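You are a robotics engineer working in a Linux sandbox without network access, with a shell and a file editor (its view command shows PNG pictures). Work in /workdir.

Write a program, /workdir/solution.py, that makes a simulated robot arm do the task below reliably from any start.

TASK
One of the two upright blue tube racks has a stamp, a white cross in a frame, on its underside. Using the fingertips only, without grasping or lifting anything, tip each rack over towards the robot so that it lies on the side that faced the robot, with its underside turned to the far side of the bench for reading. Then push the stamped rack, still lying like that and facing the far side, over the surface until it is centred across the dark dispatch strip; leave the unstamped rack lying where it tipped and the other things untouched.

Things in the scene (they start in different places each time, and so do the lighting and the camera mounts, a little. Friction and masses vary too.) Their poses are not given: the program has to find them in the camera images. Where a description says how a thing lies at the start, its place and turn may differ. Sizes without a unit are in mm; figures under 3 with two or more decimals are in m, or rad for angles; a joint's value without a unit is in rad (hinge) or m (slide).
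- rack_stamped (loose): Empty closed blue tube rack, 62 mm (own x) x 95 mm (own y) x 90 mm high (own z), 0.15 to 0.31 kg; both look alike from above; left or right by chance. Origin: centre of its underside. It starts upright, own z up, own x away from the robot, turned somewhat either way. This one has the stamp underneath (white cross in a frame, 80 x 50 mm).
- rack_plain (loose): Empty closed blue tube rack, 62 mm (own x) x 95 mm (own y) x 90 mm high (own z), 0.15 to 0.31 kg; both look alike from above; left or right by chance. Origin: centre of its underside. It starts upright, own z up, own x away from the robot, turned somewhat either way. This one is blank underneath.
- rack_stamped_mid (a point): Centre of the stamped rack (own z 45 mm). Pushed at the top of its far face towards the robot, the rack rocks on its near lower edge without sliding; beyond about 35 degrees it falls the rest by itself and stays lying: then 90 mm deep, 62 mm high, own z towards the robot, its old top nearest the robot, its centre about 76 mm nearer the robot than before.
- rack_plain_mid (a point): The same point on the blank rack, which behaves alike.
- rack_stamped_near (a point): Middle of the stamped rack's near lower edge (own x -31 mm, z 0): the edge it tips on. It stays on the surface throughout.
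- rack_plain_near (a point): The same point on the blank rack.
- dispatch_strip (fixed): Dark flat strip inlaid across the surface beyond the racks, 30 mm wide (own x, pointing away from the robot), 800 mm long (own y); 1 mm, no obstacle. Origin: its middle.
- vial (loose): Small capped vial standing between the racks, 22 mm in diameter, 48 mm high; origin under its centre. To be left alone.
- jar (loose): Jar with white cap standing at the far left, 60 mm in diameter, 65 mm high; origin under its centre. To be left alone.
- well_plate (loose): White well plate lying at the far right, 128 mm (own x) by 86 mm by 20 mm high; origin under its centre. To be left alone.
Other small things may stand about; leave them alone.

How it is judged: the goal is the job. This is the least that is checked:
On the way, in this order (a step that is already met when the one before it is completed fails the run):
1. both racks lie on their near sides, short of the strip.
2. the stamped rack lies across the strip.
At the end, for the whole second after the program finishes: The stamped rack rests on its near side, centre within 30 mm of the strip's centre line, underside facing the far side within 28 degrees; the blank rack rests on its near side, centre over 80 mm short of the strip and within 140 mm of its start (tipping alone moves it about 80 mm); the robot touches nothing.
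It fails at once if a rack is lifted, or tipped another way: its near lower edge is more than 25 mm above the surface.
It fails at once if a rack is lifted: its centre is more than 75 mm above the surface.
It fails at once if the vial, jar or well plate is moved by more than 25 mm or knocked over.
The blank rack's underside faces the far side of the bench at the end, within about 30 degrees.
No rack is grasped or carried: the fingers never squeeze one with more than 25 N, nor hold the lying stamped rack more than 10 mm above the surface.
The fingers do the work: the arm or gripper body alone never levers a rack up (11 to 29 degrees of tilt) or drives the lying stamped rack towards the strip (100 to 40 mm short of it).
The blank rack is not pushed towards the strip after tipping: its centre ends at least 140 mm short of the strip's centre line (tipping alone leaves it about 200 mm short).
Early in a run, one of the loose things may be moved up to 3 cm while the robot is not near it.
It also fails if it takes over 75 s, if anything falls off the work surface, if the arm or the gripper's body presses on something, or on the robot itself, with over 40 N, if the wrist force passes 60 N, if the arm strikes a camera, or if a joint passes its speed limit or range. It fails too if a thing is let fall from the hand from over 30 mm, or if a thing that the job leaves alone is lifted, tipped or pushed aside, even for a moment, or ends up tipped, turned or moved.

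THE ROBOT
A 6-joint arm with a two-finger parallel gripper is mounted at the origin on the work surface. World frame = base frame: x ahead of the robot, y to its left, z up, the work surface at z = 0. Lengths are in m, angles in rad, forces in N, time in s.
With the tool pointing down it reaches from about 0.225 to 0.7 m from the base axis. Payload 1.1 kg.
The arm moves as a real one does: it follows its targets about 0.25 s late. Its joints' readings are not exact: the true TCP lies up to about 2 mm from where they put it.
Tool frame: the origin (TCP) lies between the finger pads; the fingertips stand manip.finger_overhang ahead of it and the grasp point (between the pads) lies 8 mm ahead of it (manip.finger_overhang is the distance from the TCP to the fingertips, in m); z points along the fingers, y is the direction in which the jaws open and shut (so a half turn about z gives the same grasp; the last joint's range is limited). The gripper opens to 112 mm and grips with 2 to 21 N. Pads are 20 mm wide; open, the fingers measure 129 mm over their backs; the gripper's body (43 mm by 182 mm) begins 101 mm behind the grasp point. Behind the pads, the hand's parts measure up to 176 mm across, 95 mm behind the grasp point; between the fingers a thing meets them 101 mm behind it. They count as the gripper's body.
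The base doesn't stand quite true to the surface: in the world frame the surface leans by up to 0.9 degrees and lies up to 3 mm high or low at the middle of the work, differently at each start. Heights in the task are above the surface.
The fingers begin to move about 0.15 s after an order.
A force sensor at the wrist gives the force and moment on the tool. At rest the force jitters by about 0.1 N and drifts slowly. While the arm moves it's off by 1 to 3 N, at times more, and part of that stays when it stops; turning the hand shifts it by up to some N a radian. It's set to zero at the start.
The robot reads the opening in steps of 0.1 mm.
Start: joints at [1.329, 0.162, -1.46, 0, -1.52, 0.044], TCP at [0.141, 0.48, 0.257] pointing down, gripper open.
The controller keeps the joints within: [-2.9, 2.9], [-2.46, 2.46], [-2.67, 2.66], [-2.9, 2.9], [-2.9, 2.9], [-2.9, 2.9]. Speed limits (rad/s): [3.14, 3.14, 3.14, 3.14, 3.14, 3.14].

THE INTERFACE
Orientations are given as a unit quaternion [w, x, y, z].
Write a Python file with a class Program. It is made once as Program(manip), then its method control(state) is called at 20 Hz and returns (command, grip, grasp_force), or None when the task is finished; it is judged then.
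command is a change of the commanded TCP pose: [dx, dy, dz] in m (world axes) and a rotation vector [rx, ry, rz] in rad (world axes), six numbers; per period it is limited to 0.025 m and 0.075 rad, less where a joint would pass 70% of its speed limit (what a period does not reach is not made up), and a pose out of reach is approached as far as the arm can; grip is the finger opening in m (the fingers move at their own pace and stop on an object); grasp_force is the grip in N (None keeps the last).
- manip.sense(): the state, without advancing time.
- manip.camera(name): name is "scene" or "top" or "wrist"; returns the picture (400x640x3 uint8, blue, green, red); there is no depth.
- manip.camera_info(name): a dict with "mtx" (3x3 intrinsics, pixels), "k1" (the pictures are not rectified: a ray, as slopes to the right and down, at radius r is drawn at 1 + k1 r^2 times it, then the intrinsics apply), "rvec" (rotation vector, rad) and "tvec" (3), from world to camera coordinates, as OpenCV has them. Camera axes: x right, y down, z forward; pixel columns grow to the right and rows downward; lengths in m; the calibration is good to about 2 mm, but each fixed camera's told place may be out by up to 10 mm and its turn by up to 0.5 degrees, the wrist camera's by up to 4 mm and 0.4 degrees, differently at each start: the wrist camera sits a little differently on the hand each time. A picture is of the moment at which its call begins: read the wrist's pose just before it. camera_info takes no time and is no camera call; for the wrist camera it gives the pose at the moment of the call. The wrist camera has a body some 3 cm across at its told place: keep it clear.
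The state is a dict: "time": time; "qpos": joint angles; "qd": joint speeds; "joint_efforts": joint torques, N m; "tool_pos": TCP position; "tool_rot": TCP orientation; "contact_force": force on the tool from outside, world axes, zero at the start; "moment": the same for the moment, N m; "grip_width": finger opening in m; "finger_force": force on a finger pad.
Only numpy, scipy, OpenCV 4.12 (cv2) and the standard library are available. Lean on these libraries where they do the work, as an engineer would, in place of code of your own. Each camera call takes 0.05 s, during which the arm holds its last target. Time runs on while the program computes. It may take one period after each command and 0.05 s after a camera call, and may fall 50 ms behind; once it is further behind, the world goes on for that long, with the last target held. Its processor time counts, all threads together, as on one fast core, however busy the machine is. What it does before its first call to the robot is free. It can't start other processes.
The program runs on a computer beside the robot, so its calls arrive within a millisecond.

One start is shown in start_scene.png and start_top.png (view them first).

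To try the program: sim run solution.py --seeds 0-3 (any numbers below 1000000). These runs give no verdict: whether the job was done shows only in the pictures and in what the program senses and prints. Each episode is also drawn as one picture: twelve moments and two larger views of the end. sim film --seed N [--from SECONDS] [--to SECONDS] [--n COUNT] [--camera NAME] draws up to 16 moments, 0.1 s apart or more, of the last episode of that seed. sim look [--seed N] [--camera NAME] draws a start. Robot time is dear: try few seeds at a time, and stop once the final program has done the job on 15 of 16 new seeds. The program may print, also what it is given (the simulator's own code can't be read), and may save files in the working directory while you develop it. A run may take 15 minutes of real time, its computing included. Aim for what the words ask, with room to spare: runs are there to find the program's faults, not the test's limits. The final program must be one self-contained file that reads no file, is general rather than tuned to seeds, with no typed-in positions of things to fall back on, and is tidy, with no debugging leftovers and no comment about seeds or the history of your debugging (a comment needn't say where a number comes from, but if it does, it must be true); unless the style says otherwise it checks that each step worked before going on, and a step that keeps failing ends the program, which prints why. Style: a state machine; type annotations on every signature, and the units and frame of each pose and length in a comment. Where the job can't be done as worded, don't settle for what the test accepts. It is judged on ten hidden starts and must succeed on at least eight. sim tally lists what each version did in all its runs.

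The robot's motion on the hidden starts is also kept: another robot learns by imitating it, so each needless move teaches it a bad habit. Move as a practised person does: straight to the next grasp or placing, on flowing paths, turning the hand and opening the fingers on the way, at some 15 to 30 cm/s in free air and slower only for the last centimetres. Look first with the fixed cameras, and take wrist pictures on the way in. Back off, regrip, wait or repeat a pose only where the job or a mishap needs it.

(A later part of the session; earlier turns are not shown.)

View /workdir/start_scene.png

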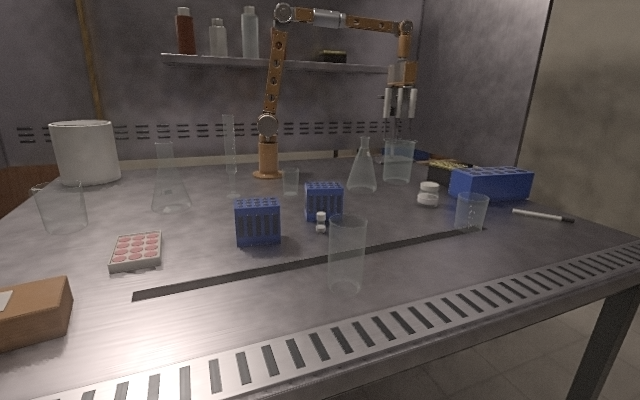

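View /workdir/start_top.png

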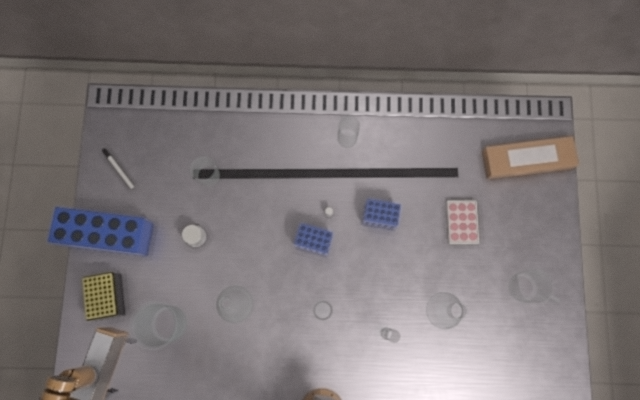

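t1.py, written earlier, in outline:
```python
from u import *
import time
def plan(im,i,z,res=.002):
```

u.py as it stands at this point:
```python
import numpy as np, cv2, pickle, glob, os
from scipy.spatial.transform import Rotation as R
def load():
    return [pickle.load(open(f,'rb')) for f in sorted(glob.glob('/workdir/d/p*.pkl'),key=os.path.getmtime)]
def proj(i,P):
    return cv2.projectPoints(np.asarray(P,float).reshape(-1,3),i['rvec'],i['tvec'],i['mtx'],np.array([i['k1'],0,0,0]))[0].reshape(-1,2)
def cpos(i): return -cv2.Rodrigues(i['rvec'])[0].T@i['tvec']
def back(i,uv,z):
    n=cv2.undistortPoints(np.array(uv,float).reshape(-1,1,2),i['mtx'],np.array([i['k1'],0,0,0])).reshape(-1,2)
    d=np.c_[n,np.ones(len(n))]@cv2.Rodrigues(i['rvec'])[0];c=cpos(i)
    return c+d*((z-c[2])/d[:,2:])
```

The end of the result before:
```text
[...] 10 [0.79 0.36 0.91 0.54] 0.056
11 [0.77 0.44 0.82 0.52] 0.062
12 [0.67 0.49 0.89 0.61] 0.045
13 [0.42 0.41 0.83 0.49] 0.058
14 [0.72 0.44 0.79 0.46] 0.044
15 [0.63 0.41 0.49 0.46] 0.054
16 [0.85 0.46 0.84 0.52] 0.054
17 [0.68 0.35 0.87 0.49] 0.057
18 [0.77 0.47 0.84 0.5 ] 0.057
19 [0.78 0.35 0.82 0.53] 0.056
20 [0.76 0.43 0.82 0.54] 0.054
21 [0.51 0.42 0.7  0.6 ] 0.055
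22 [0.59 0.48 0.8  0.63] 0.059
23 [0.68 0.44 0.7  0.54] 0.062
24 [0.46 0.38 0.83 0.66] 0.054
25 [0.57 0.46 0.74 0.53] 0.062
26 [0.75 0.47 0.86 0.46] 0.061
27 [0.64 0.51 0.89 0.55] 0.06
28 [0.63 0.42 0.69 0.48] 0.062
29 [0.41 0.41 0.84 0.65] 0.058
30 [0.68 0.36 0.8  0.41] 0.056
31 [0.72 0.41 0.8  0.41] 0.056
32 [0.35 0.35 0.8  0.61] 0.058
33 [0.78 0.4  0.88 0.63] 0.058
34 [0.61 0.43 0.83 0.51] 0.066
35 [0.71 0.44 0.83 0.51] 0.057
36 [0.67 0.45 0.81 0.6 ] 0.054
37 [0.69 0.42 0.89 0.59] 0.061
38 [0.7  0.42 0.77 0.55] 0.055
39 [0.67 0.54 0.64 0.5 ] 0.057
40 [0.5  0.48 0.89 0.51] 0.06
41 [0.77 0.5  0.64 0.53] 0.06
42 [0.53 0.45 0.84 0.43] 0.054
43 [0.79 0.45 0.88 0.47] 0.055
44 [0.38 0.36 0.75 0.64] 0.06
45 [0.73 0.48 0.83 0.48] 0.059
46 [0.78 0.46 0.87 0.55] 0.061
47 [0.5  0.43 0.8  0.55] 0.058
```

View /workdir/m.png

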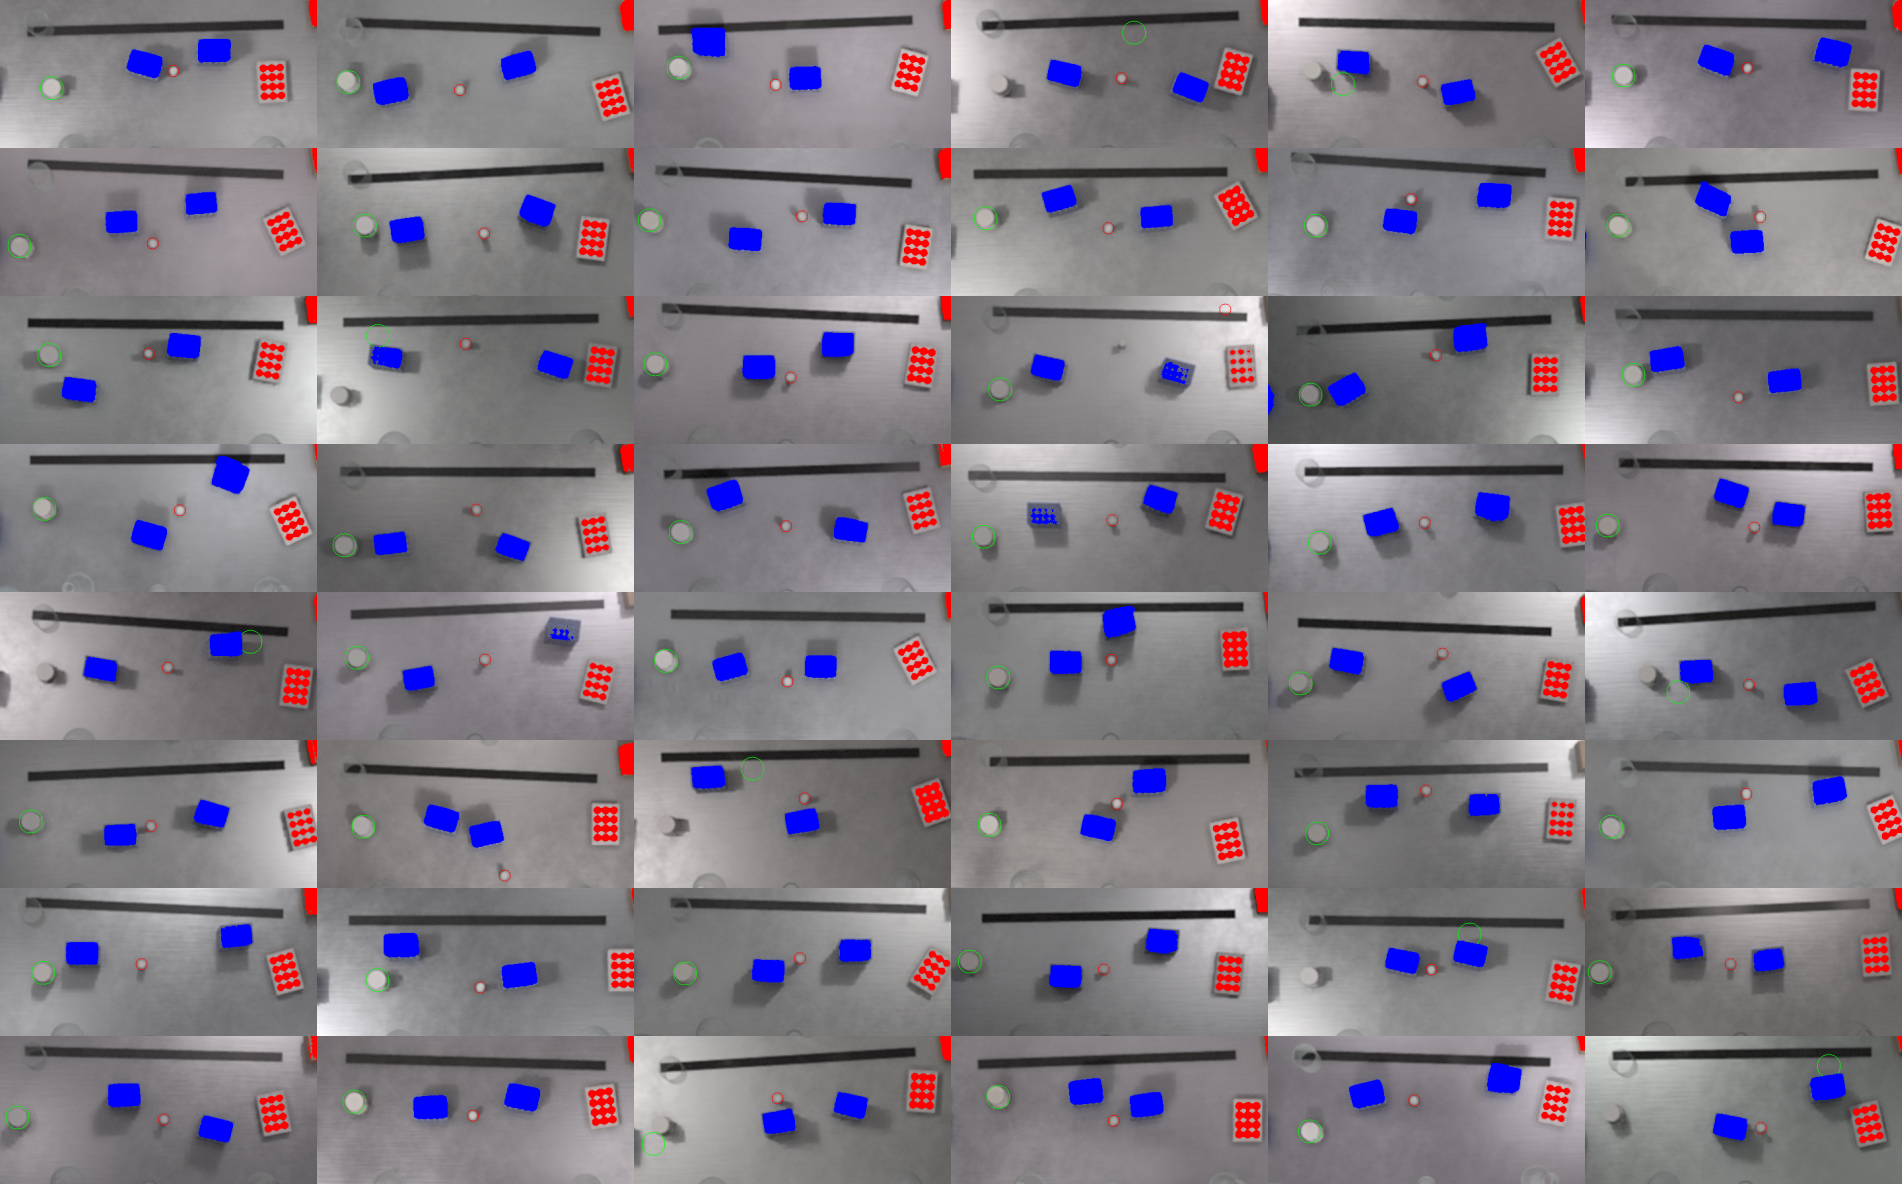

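```bash
cd /workdir; cat > t2.py <<'E'
from t1 import *
out=[]
for k in (15,39,25,21,44):
    im,i=S[k];p=plan(im,i,.05)[30:180];f=p.astype('f4')
    med=np.median(f.reshape(-1,3),0);w=f/med
    b=w[...,0]-w[...,2]
    v=cv2.cvtColor(np.clip(b*400+100,0,255).astype('u1'),cv2.COLOR_GRAY2BGR)
    out.append(cv2.resize(np.hstack([p,v]),None,fx=2,fy=2))
cv2.imwrite('m.png',np.vstack(out))
E
python3 t2.py
```

View /workdir/m.png

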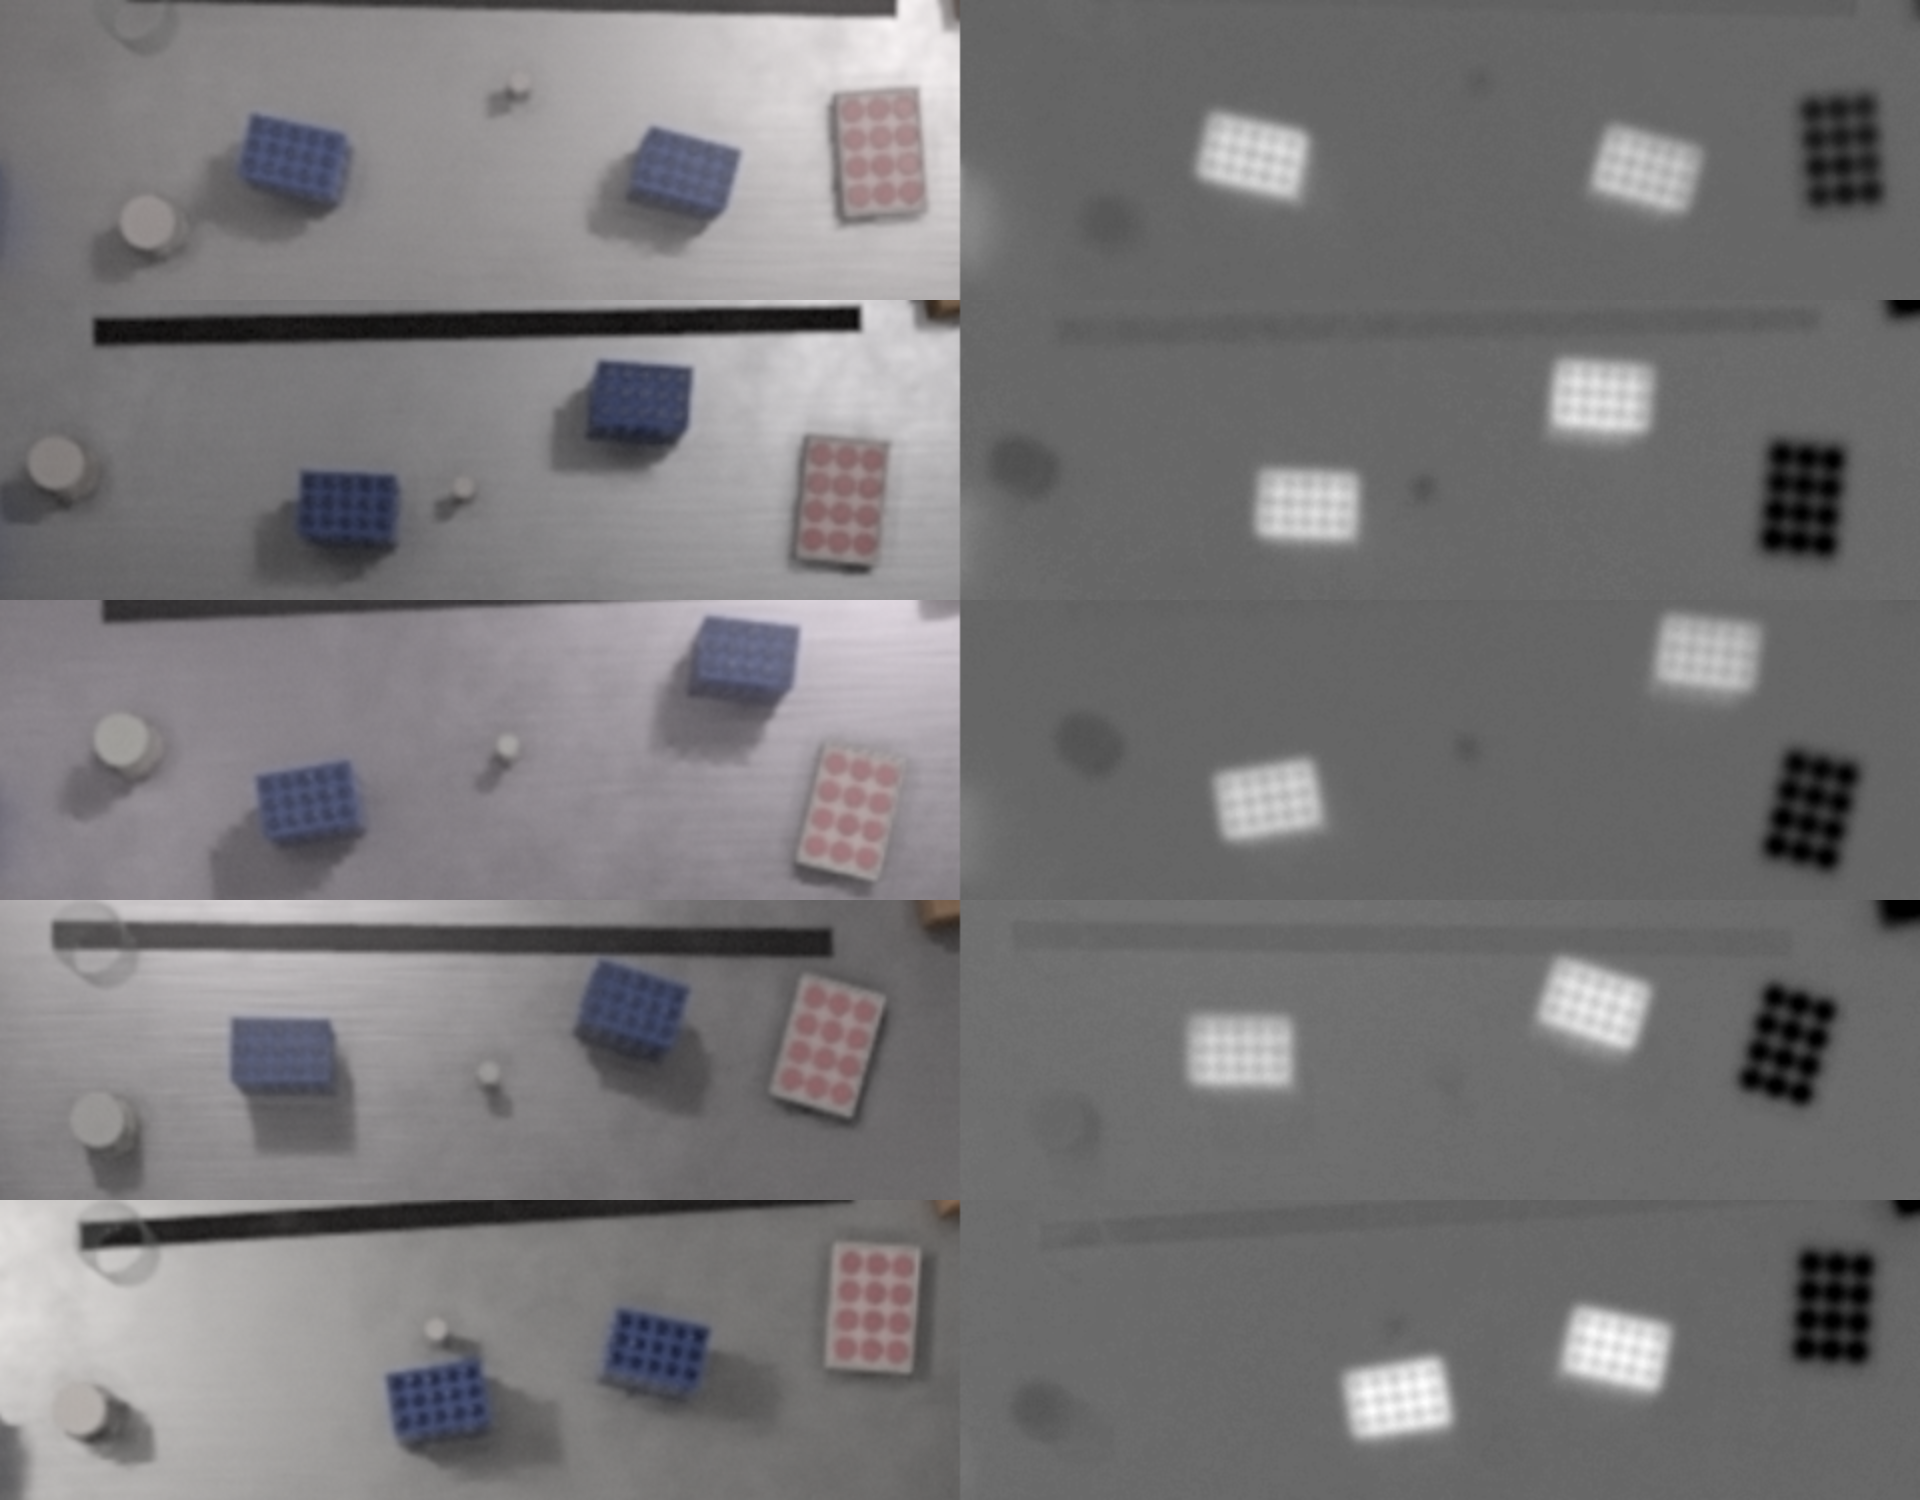

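```bash
cd /workdir; cat > t3.py <<'E'
from t1 import *
cv2.setNumThreads(1)
def ring2(img,r,eps=.012,sg=.5):
    g=cv2.GaussianBlur(np.log(img.astype('f4')[...,1:].mean(2)+10),(0,0),.7)
    gx=cv2.Sobel(g,cv2.CV_32F,1,0,scale=1/8);gy=cv2.Sobel(g,cv2.CV_32F,0,1,scale=1/8)
    m=np.sqrt(gx*gx+gy*gy+eps**2)
    gx/=m;gy/=m
    n=int(r+3);y,x=np.mgrid[-n:n+1,-n:n+1].astype('f4');d=np.hypot(x,y)+1e-6
    w=np.exp(-.5*(d-r)**2);w/=w.sum();x/=d;y/=d
    s=-(cv2.filter2D(gx,-1,w*x)+cv2.filter2D(gy,-1,w*y))
    s2=cv2.filter2D(gx*gx-gy*gy,-1,w*(x*x-y*y))+cv2.filter2D(2*gx*gy,-1,w*2*x*y)
    return s2+sg*s
out=[];M=[]
for k,(im,i) in enumerate(S):
    p=plan(im,i,.05);f=p.astype('f4')/np.median(p.reshape(-1,3),0).astype('f4')
    blue=f[...,0]-f[...,2]>.18
    pink=f[...,2]-f[...,1]>.18
    bad=cv2.dilate((blue|pink).astype('u1'),np.ones((7,7)))
    bad[:45]=1
    t=time.time();res=[]
    for r,sg in ((14.3,0.1),(5.5,.6)):
        s=ring2(p,r,sg=sg); s[bad>0]=0
        _,v,_,l=cv2.minMaxLoc(s); cv2.circle(s,l,int(r+4),0,-1); cv2.circle(bad,l,int(r+8),1,-1)
        res+=[v,s.max(),l]
    cv2.circle(p,res[2],18,(0,255,0));cv2.circle(p,res[5],9,(0,0,255))
    p[blue]=(255,0,0);p[pink]=(0,0,255)
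    print(k,np.round(res[:2]+res[3:5],2),end=' | ')
    out.append(cv2.resize(p,None,fx=.66,fy=.66,interpolation=cv2.INTER_AREA))
cv2.imwrite('m.png',np.vstack([np.hstack(out[i:i+6]) for i in range(0,48,6)]))
E
python3 t3.py
```

View /workdir/m.png

```text
0 [0.92 0.35 1.48 0.77] | 1 [0.88 0.35 1.49 0.57] | 2 [0.93 0.38 1.45 0.68] | 3 [0.44 0.39 1.54 0.57] | 4 [0.4  0.39 1.5  0.73] | 5 [0.9  0.45 1.53 0.77] | 6 [0.91 0.38 1.53 0.59] | 7 [0.9  0.37 1.48 0.61] | 8 [0.99 0.51 1.46 0.53] | 9 [0.8  0.48 1.49 0.67] | 10 [0.98 0.39 1.56 0.72] | 11 [0.97 0.33 1.47 0.6 ] | 12 [0.87 0.48 1.55 0.61] | 13 [0.69 0.41 1.47 0.58] | 14 [0.95 0.51 1.43 0.55] | 15 [0.85 0.42 0.68 0.58] | 16 [1.   0.43 1.45 0.67] | 17 [0.88 0.33 1.53 0.59] | 18 [0.88 0.36 1.51 0.54] | 19 [0.98 0.33 1.46 0.76] | 20 [0.98 0.41 1.46 0.7 ] | 21 [0.68 0.43 1.29 0.89] | 22 [0.75 0.39 1.41 0.81] | 23 [0.9  0.48 1.22 0.65] | 24 [0.6  0.42 1.49 1.06] | 25 [0.81 0.42 1.37 0.59] | 26 [0.9  0.38 1.52 0.53] | 27 [0.82 0.47 1.55 0.66] | 28 [0.72 0.34 1.23 0.63] | 29 [0.51 0.47 1.51 0.91] | 30 [0.9  0.45 1.43 0.64] | 31 [0.9  0.35 1.43 0.58] | 32 [0.48 0.43 1.39 0.59] | 33 [0.97 0.36 1.51 0.75] | 34 [0.84 0.37 1.49 0.66] | 35 [0.88 0.41 1.44 0.62] | 36 [0.88 0.52 1.45 0.67] | 37 [0.89 0.42 1.53 0.86] | 38 [0.85 0.45 1.42 0.8 ] | 39 [0.89 0.45 1.06 0.6 ] | 40 [0.62 0.45 1.52 0.65] | 41 [0.97 0.39 1.13 0.68] | 42 [0.72 0.38 1.51 0.59] | 43 [0.99 0.38 1.54 0.61] | 44 [0.45 0.43 1.34 1.01] | 45 [0.92 0.35 1.45 0.58] | 46 [0.95 0.39 1.54 0.7 ] | 47 [0.6  0.49 1.43 0.52] |
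```

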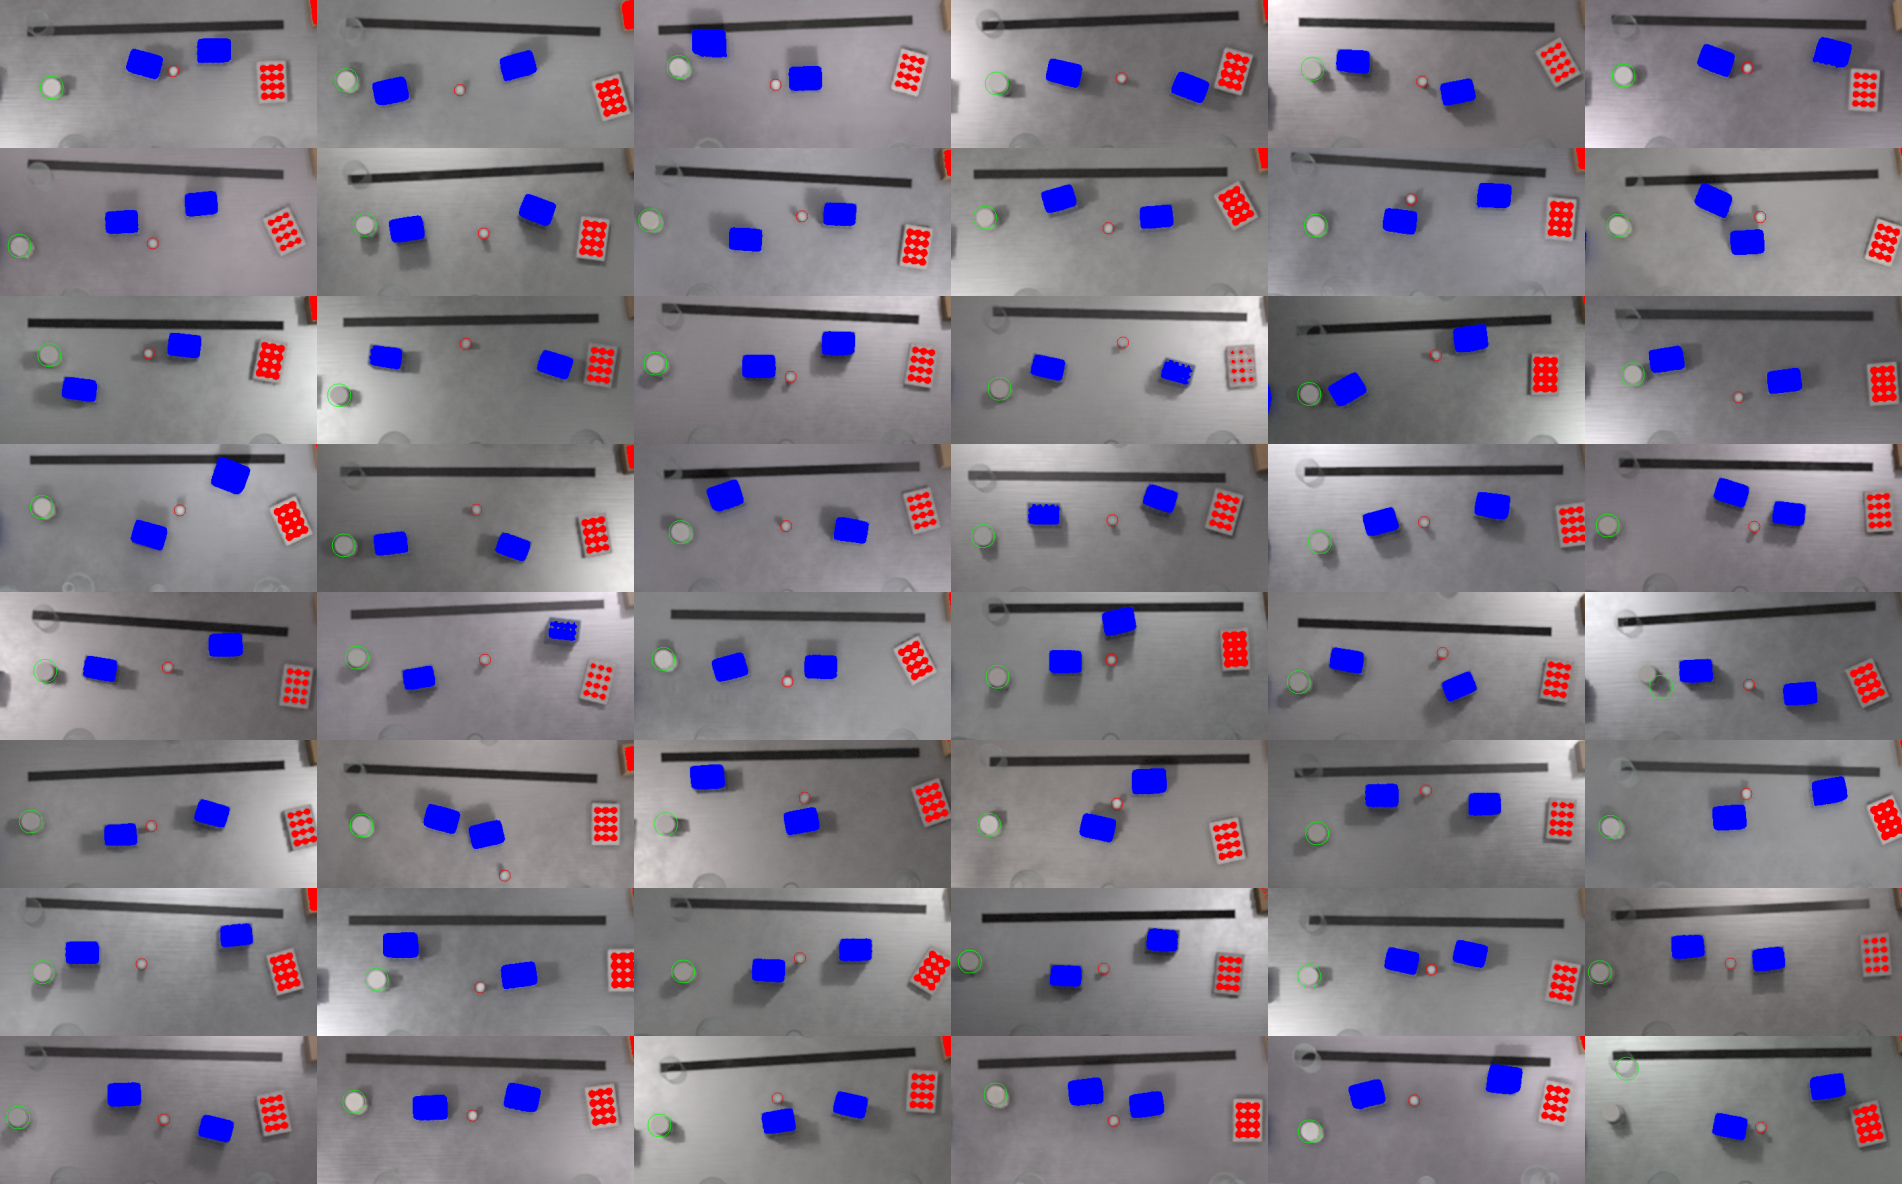

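```bash
cd /workdir; cat > fly.py <<'E'
import numpy as np, cv2, pickle
from scipy.spatial.transform import Rotation as R
from scipy.interpolate import PchipInterpolator as P
class Program:
    def __init__(s,m):
        s.m=m;s.log=[];s.pics=[];s.p=None;s.tp=1.5
    def control(s,st):
        m=s.m;t=st['time']
        if s.p is None:
            s.p=st['tool_pos'].copy();s.r=R.from_quat(st['tool_rot'],scalar_first=True)
            y0=np.arctan2(*s.r.as_matrix()[1::-1,0])
            s.f=P([0,.1,1.6,2.6,3.4,4.4,5.4,6.0],[[*s.p,y0],[*s.p,y0],[.4,.25,.245,.3],[.54,.06,.2,0],[.62,.04,.15,0],[.72,.04,.15,0],[.77,.04,.15,0],[.77,.04,.15,0]])
        s.log.append((st,s.p.copy()))
        if t>s.tp:
            s.tp+=.4;i=m.camera_info('wrist');s.pics.append((t,i,m.camera('wrist')));t+=.05
        if t>5.9:
            pickle.dump((s.log,s.pics),open('/workdir/fly.pkl','wb'));return None
        g=s.f(t+.05);r=R.from_euler('xz',[np.pi,g[3]])
        d=g[:3]-s.p;d*=min(1,.025/(np.linalg.norm(d)+1e-9));w=(r*s.r.inv()).as_rotvec();w*=min(1,.075/(np.linalg.norm(w)+1e-9))
        s.p=s.p+d;s.r=R.from_rotvec(w)*s.r
        return np.r_[d,w],.06,5
E
sim run fly.py --seeds 0; python3 -c "
from u import *
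np.set_printoptions(precision=4,suppress=True,linewidth=200)
L,P=pickle.load(open('fly.pkl','rb'))
for st,p in L[::2]: print(round(st['time'],2),p,st['tool_pos'],st['qpos'],st['contact_force'].round(1))
im=[p[2] for p in P[:9]]
cv2.imwrite('m.png',np.vstack([np.hstack(im[i:i+3]) for i in range(0,9,3)]))
"
```

View /workdir/m.png

```text
seed 0: ran (7.3 s)
  peaks (forces smoothed over 0.04 s; joint_speed as a share of its limit): {'wrist_N': 0.98, 'joint_speed': 0.21}
seed 0 drawn, picture: /workdir/pics/film_9_0.png
1 run
0.0 [0.1393 0.478  0.2545] [0.1393 0.478  0.2545] [ 1.3295  0.1615 -1.4665  0.0029 -1.5202  0.0437] [0. 0. 0.]
0.1 [0.1393 0.478  0.2545] [0.1393 0.4779 0.2545] [ 1.3295  0.1614 -1.4666  0.003  -1.5202  0.0437] [-0.  -0.1 -0. ]
0.2 [0.1417 0.4761 0.2544] [0.1399 0.4784 0.2555] [ 1.3296  0.1595 -1.4665  0.0012 -1.518   0.0441] [-0.5  0.3 -0. ]
0.3 [0.1484 0.4708 0.2543] [0.1405 0.4789 0.2567] [ 1.3297  0.1571 -1.4666 -0.0004 -1.5154  0.0462] [-0.2  0.1  0.2]
0.4 [0.1591 0.4624 0.2541] [0.1423 0.4776 0.2573] [ 1.3259  0.153  -1.47   -0.0013 -1.5134  0.0489] [-0.7  0.2  0.5]
0.5 [0.173  0.4513 0.2537] [0.1486 0.4731 0.2573] [ 1.3119  0.1459 -1.4781 -0.002  -1.5116  0.0607] [-0.3  0.3  0.4]
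0.6 [0.1898 0.4378 0.2533] [0.1583 0.4658 0.2571] [ 1.2893  0.1355 -1.4902 -0.0025 -1.5096  0.0781] [-0.6  0.1  0. ]
0.7 [0.2089 0.4222 0.2528] [0.1714 0.4559 0.2569] [ 1.258   0.1225 -1.5052 -0.0029 -1.5074  0.0996] [-0.5 -0.   0.2]
0.8 [0.2298 0.405  0.2522] [0.187  0.4437 0.2566] [ 1.2193  0.1081 -1.5219 -0.0031 -1.5052  0.1244] [ 0.2  0.2 -0.5]
0.9 [0.252  0.3865 0.2516] [0.2051 0.4294 0.2562] [ 1.1734  0.0934 -1.5387 -0.0033 -1.503   0.1512] [ 0.6 -1.  -0.2]
1.0 [0.275  0.367  0.2509] [0.2251 0.4133 0.2557] [ 1.121   0.08   -1.5544 -0.0035 -1.5008  0.1787] [ 2.2 -0.3 -0.8]
1.1 [0.2982 0.3469 0.2501] [0.2465 0.3958 0.2551] [ 1.0632  0.0687 -1.5677 -0.0037 -1.4987  0.2057] [ 2.5 -0.9 -0.3]
1.2 [0.3212 0.3266 0.2492] [0.2688 0.3772 0.2544] [ 1.0015  0.0607 -1.5778 -0.0039 -1.4967  0.2313] [ 3.9 -0.1 -0.4]
1.3 [0.3433 0.3064 0.2482] [0.2916 0.3577 0.2536] [ 0.9371  0.0566 -1.5839 -0.0041 -1.4948  0.2549] [ 1.9 -1.9 -0.3]
1.4 [0.3642 0.2866 0.2472] [0.3142 0.3378 0.2529] [ 0.8719  0.0561 -1.5861 -0.0042 -1.4928  0.2754] [ 3.8 -0.4 -0.8]
1.5 [0.3833 0.2677 0.2461] [0.3358 0.3173 0.2526] [ 0.8075  0.0569 -1.586  -0.0045 -1.491   0.2919] [ 4.5 -1.5  0.3]
1.65 [0.4077 0.241  0.2443] [0.3656 0.2869 0.2498] [ 0.7154  0.0669 -1.5818 -0.0045 -1.4883  0.3069] [ 4.9 -2.1  1.2]
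1.75 [0.423  0.2208 0.242 ] [0.3833 0.268  0.2488] [ 0.6604  0.0753 -1.5753 -0.0052 -1.4871  0.3125] [ 4.9 -2.9 -0.2]
1.85 [0.4381 0.1984 0.2388] [0.3993 0.2509 0.2474] [ 0.6104  0.0853 -1.5678 -0.0046 -1.4839  0.3105] [ 4.6 -2.6 -0.5]
1.95 [0.453  0.1747 0.2348] [0.4161 0.2299 0.2453] [ 0.5539  0.0956 -1.5615 -0.005  -1.4798  0.3011] [ 6.4 -4.1 -0.4]
2.1 [0.4748 0.1391 0.2276] [0.4387 0.1973 0.2409] [ 0.4712  0.1116 -1.554  -0.005  -1.4716  0.2832] [ 4.7 -4.4  1. ]
2.2 [0.4888 0.1167 0.2223] [0.4525 0.1759 0.2373] [ 0.419   0.1249 -1.5476 -0.005  -1.4659  0.2689] [ 3.8 -5.2  0.4]
2.3 [0.5024 0.0966 0.2167] [0.4678 0.1521 0.2326] [ 0.3619  0.1426 -1.5386 -0.005  -1.457   0.2488] [ 5.1 -3.9  1. ]
2.45 [0.5219 0.0729 0.2082] [0.4901 0.1167 0.2248] [ 0.2803  0.1748 -1.5199 -0.005  -1.4419  0.2218] [ 5.5 -4.4 -0.5]
2.55 [0.5341 0.0629 0.2027] [0.5006 0.0992 0.22  ] [ 0.2416  0.1975 -1.5045 -0.0052 -1.44    0.2077] [ 5.  -5.6  0.1]
2.65 [0.5457 0.0579 0.1971] [0.5137 0.0845 0.2143] [ 0.2081  0.2258 -1.4841 -0.0051 -1.4317  0.1915] [ 5.6 -5.5  0.2]
2.8 [0.5618 0.052  0.1863] [0.534  0.0649 0.2058] [ 0.1647  0.2715 -1.4481 -0.0053 -1.4189  0.1695] [ 6.2 -7.  -0.9]
2.9 [0.5719 0.0486 0.178 ] [0.5458 0.0604 0.2002] [ 0.1524  0.3005 -1.4246 -0.0044 -1.4103  0.1566] [ 5.6 -6.2  0.7]
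3.0 [0.5816 0.0457 0.1697] [0.5568 0.0567 0.1927] [ 0.1428  0.3321 -1.4016 -0.0042 -1.4029  0.146 ] [ 4.7 -7.   0.5]
3.1 [0.5911 0.0433 0.1621] [0.5674 0.0537 0.1846] [ 0.1349  0.3628 -1.3804 -0.0041 -1.3936  0.1368] [ 5.8 -4.8  0.4]
3.25 [0.6054 0.0409 0.1534] [0.5827 0.049  0.173 ] [ 0.1233  0.4057 -1.3501 -0.0038 -1.3791  0.1244] [ 5.3 -6.   0.4]
3.35 [0.615  0.0401 0.1504] [0.5908 0.0464 0.1663] [ 0.1172  0.4342 -1.3268 -0.0035 -1.3795  0.1179] [ 4.5 -6.5  0.1]
3.45 [0.6251 0.04   0.15  ] [0.602  0.0444 0.1603] [ 0.1116  0.4638 -1.2996 -0.0035 -1.3738  0.1128] [ 4.9 -5.7  0.5]
3.6 [0.6411 0.04   0.15  ] [0.6175 0.0427 0.1554] [ 0.1061  0.5061 -1.2513 -0.0036 -1.3781  0.1076] [ 4.7 -5.5 -0.8]
3.7 [0.6521 0.04   0.15  ] [0.627  0.0423 0.1541] [ 0.1038  0.5324 -1.2163 -0.0035 -1.387   0.1053] [ 5.1 -5.9  0.3]
3.8 [0.6632 0.04   0.15  ] [0.6375 0.0421 0.1535] [ 0.1018  0.5628 -1.1732 -0.0034 -1.4009  0.1032] [ 5.5 -6.   0.4]
3.9 [0.6742 0.04   0.15  ] [0.6487 0.042  0.1533] [ 0.0999  0.5945 -1.1267 -0.0034 -1.4158  0.1013] [ 5.4 -6.1 -0.7]
4.05 [0.6899 0.04   0.15  ] [0.6656 0.042  0.153 ] [ 0.0974  0.6407 -1.0575 -0.0034 -1.4353  0.0987] [ 5.4 -5.8  0. ]
4.15 [0.6997 0.04   0.15  ] [0.6755 0.0419 0.1531] [ 0.0959  0.6732 -1.0073 -0.0034 -1.456   0.0971] [ 5.2 -6.1 -0.1]
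4.25 [0.7086 0.04   0.15  ] [0.6864 0.0419 0.153 ] [ 0.0944  0.7072 -0.9546 -0.0034 -1.4747  0.0955] [ 5.3 -6.3  0.5]
4.35 [0.7165 0.04   0.15  ] [0.697  0.042  0.1529] [ 0.093   0.7401 -0.9027 -0.0034 -1.492   0.0941] [ 5.2 -6.2 -0.5]
4.5 [0.7268 0.04   0.15  ] [0.711  0.042  0.1527] [ 0.0912  0.7843 -0.8322 -0.0034 -1.5148  0.0923] [ 5.3 -5.6 -0.3]
4.6 [0.7337 0.04   0.15  ] [0.717  0.0419 0.1528] [ 0.0902  0.8123 -0.7863 -0.0033 -1.5389  0.0912] [ 5.1 -5.3  0.1]
4.7 [0.7406 0.04   0.15  ] [0.725  0.0419 0.1527] [ 0.0893  0.8412 -0.7392 -0.0033 -1.5558  0.0902] [ 4.9 -6.2  0.2]
4.85 [0.7503 0.04   0.15  ] [0.736  0.0419 0.1527] [ 0.088   0.8844 -0.6674 -0.0033 -1.5836  0.0888] [ 5.3 -6.2 -0.2]
4.95 [0.7562 0.04   0.15  ] [0.7425 0.042  0.1527] [ 0.0873  0.9119 -0.621  -0.0032 -1.6019  0.088 ] [ 5.4 -5.4  0. ]
5.05 [0.7612 0.04   0.15  ] [0.7484 0.0419 0.1527] [ 0.0865  0.943  -0.5679 -0.0033 -1.6265  0.0872] [ 4.9 -5.9 -0. ]
5.15 [0.7653 0.04   0.15  ] [0.7549 0.0419 0.1526] [ 0.0858  0.9742 -0.5147 -0.0033 -1.6477  0.0864] [ 4.2 -6.  -0.7]
5.3 [0.7692 0.04   0.15  ] [0.7635 0.042  0.1524] [ 0.0849  1.0156 -0.4432 -0.0033 -1.6735  0.0855] [ 5.6 -5.9 -0.3]
5.4 [0.77 0.04 0.15] [0.7675 0.042  0.1524] [ 0.0845  1.0394 -0.4014 -0.0033 -1.6909  0.085 ] [ 4.9 -5.2 -0.5]
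5.5 [0.77 0.04 0.15] [0.7701 0.042  0.1522] [ 0.0842  1.0578 -0.3694 -0.0033 -1.7048  0.0846] [ 4.9 -5.9 -0.1]
5.65 [0.77 0.04 0.15] [0.7714 0.0419 0.1525] [ 0.0839  1.0712 -0.345  -0.0033 -1.7174  0.0841] [ 4.9 -5.6  0.2]
5.75 [0.77 0.04 0.15] [0.7716 0.0418 0.1528] [ 0.0838  1.0744 -0.3384 -0.0033 -1.7211  0.0839] [ 5.2 -5.8 -0. ]
5.85 [0.77 0.04 0.15] [0.7716 0.0419 0.153 ] [ 0.0838  1.0758 -0.3355 -0.0032 -1.7231  0.0839] [ 5.2 -5.7 -0. ]
5.95 [0.77 0.04 0.15] [0.7714 0.0418 0.1531] [ 0.0837  1.0765 -0.3343 -0.0032 -1.7248  0.0838] [ 5.4 -5.7  0.1]
```

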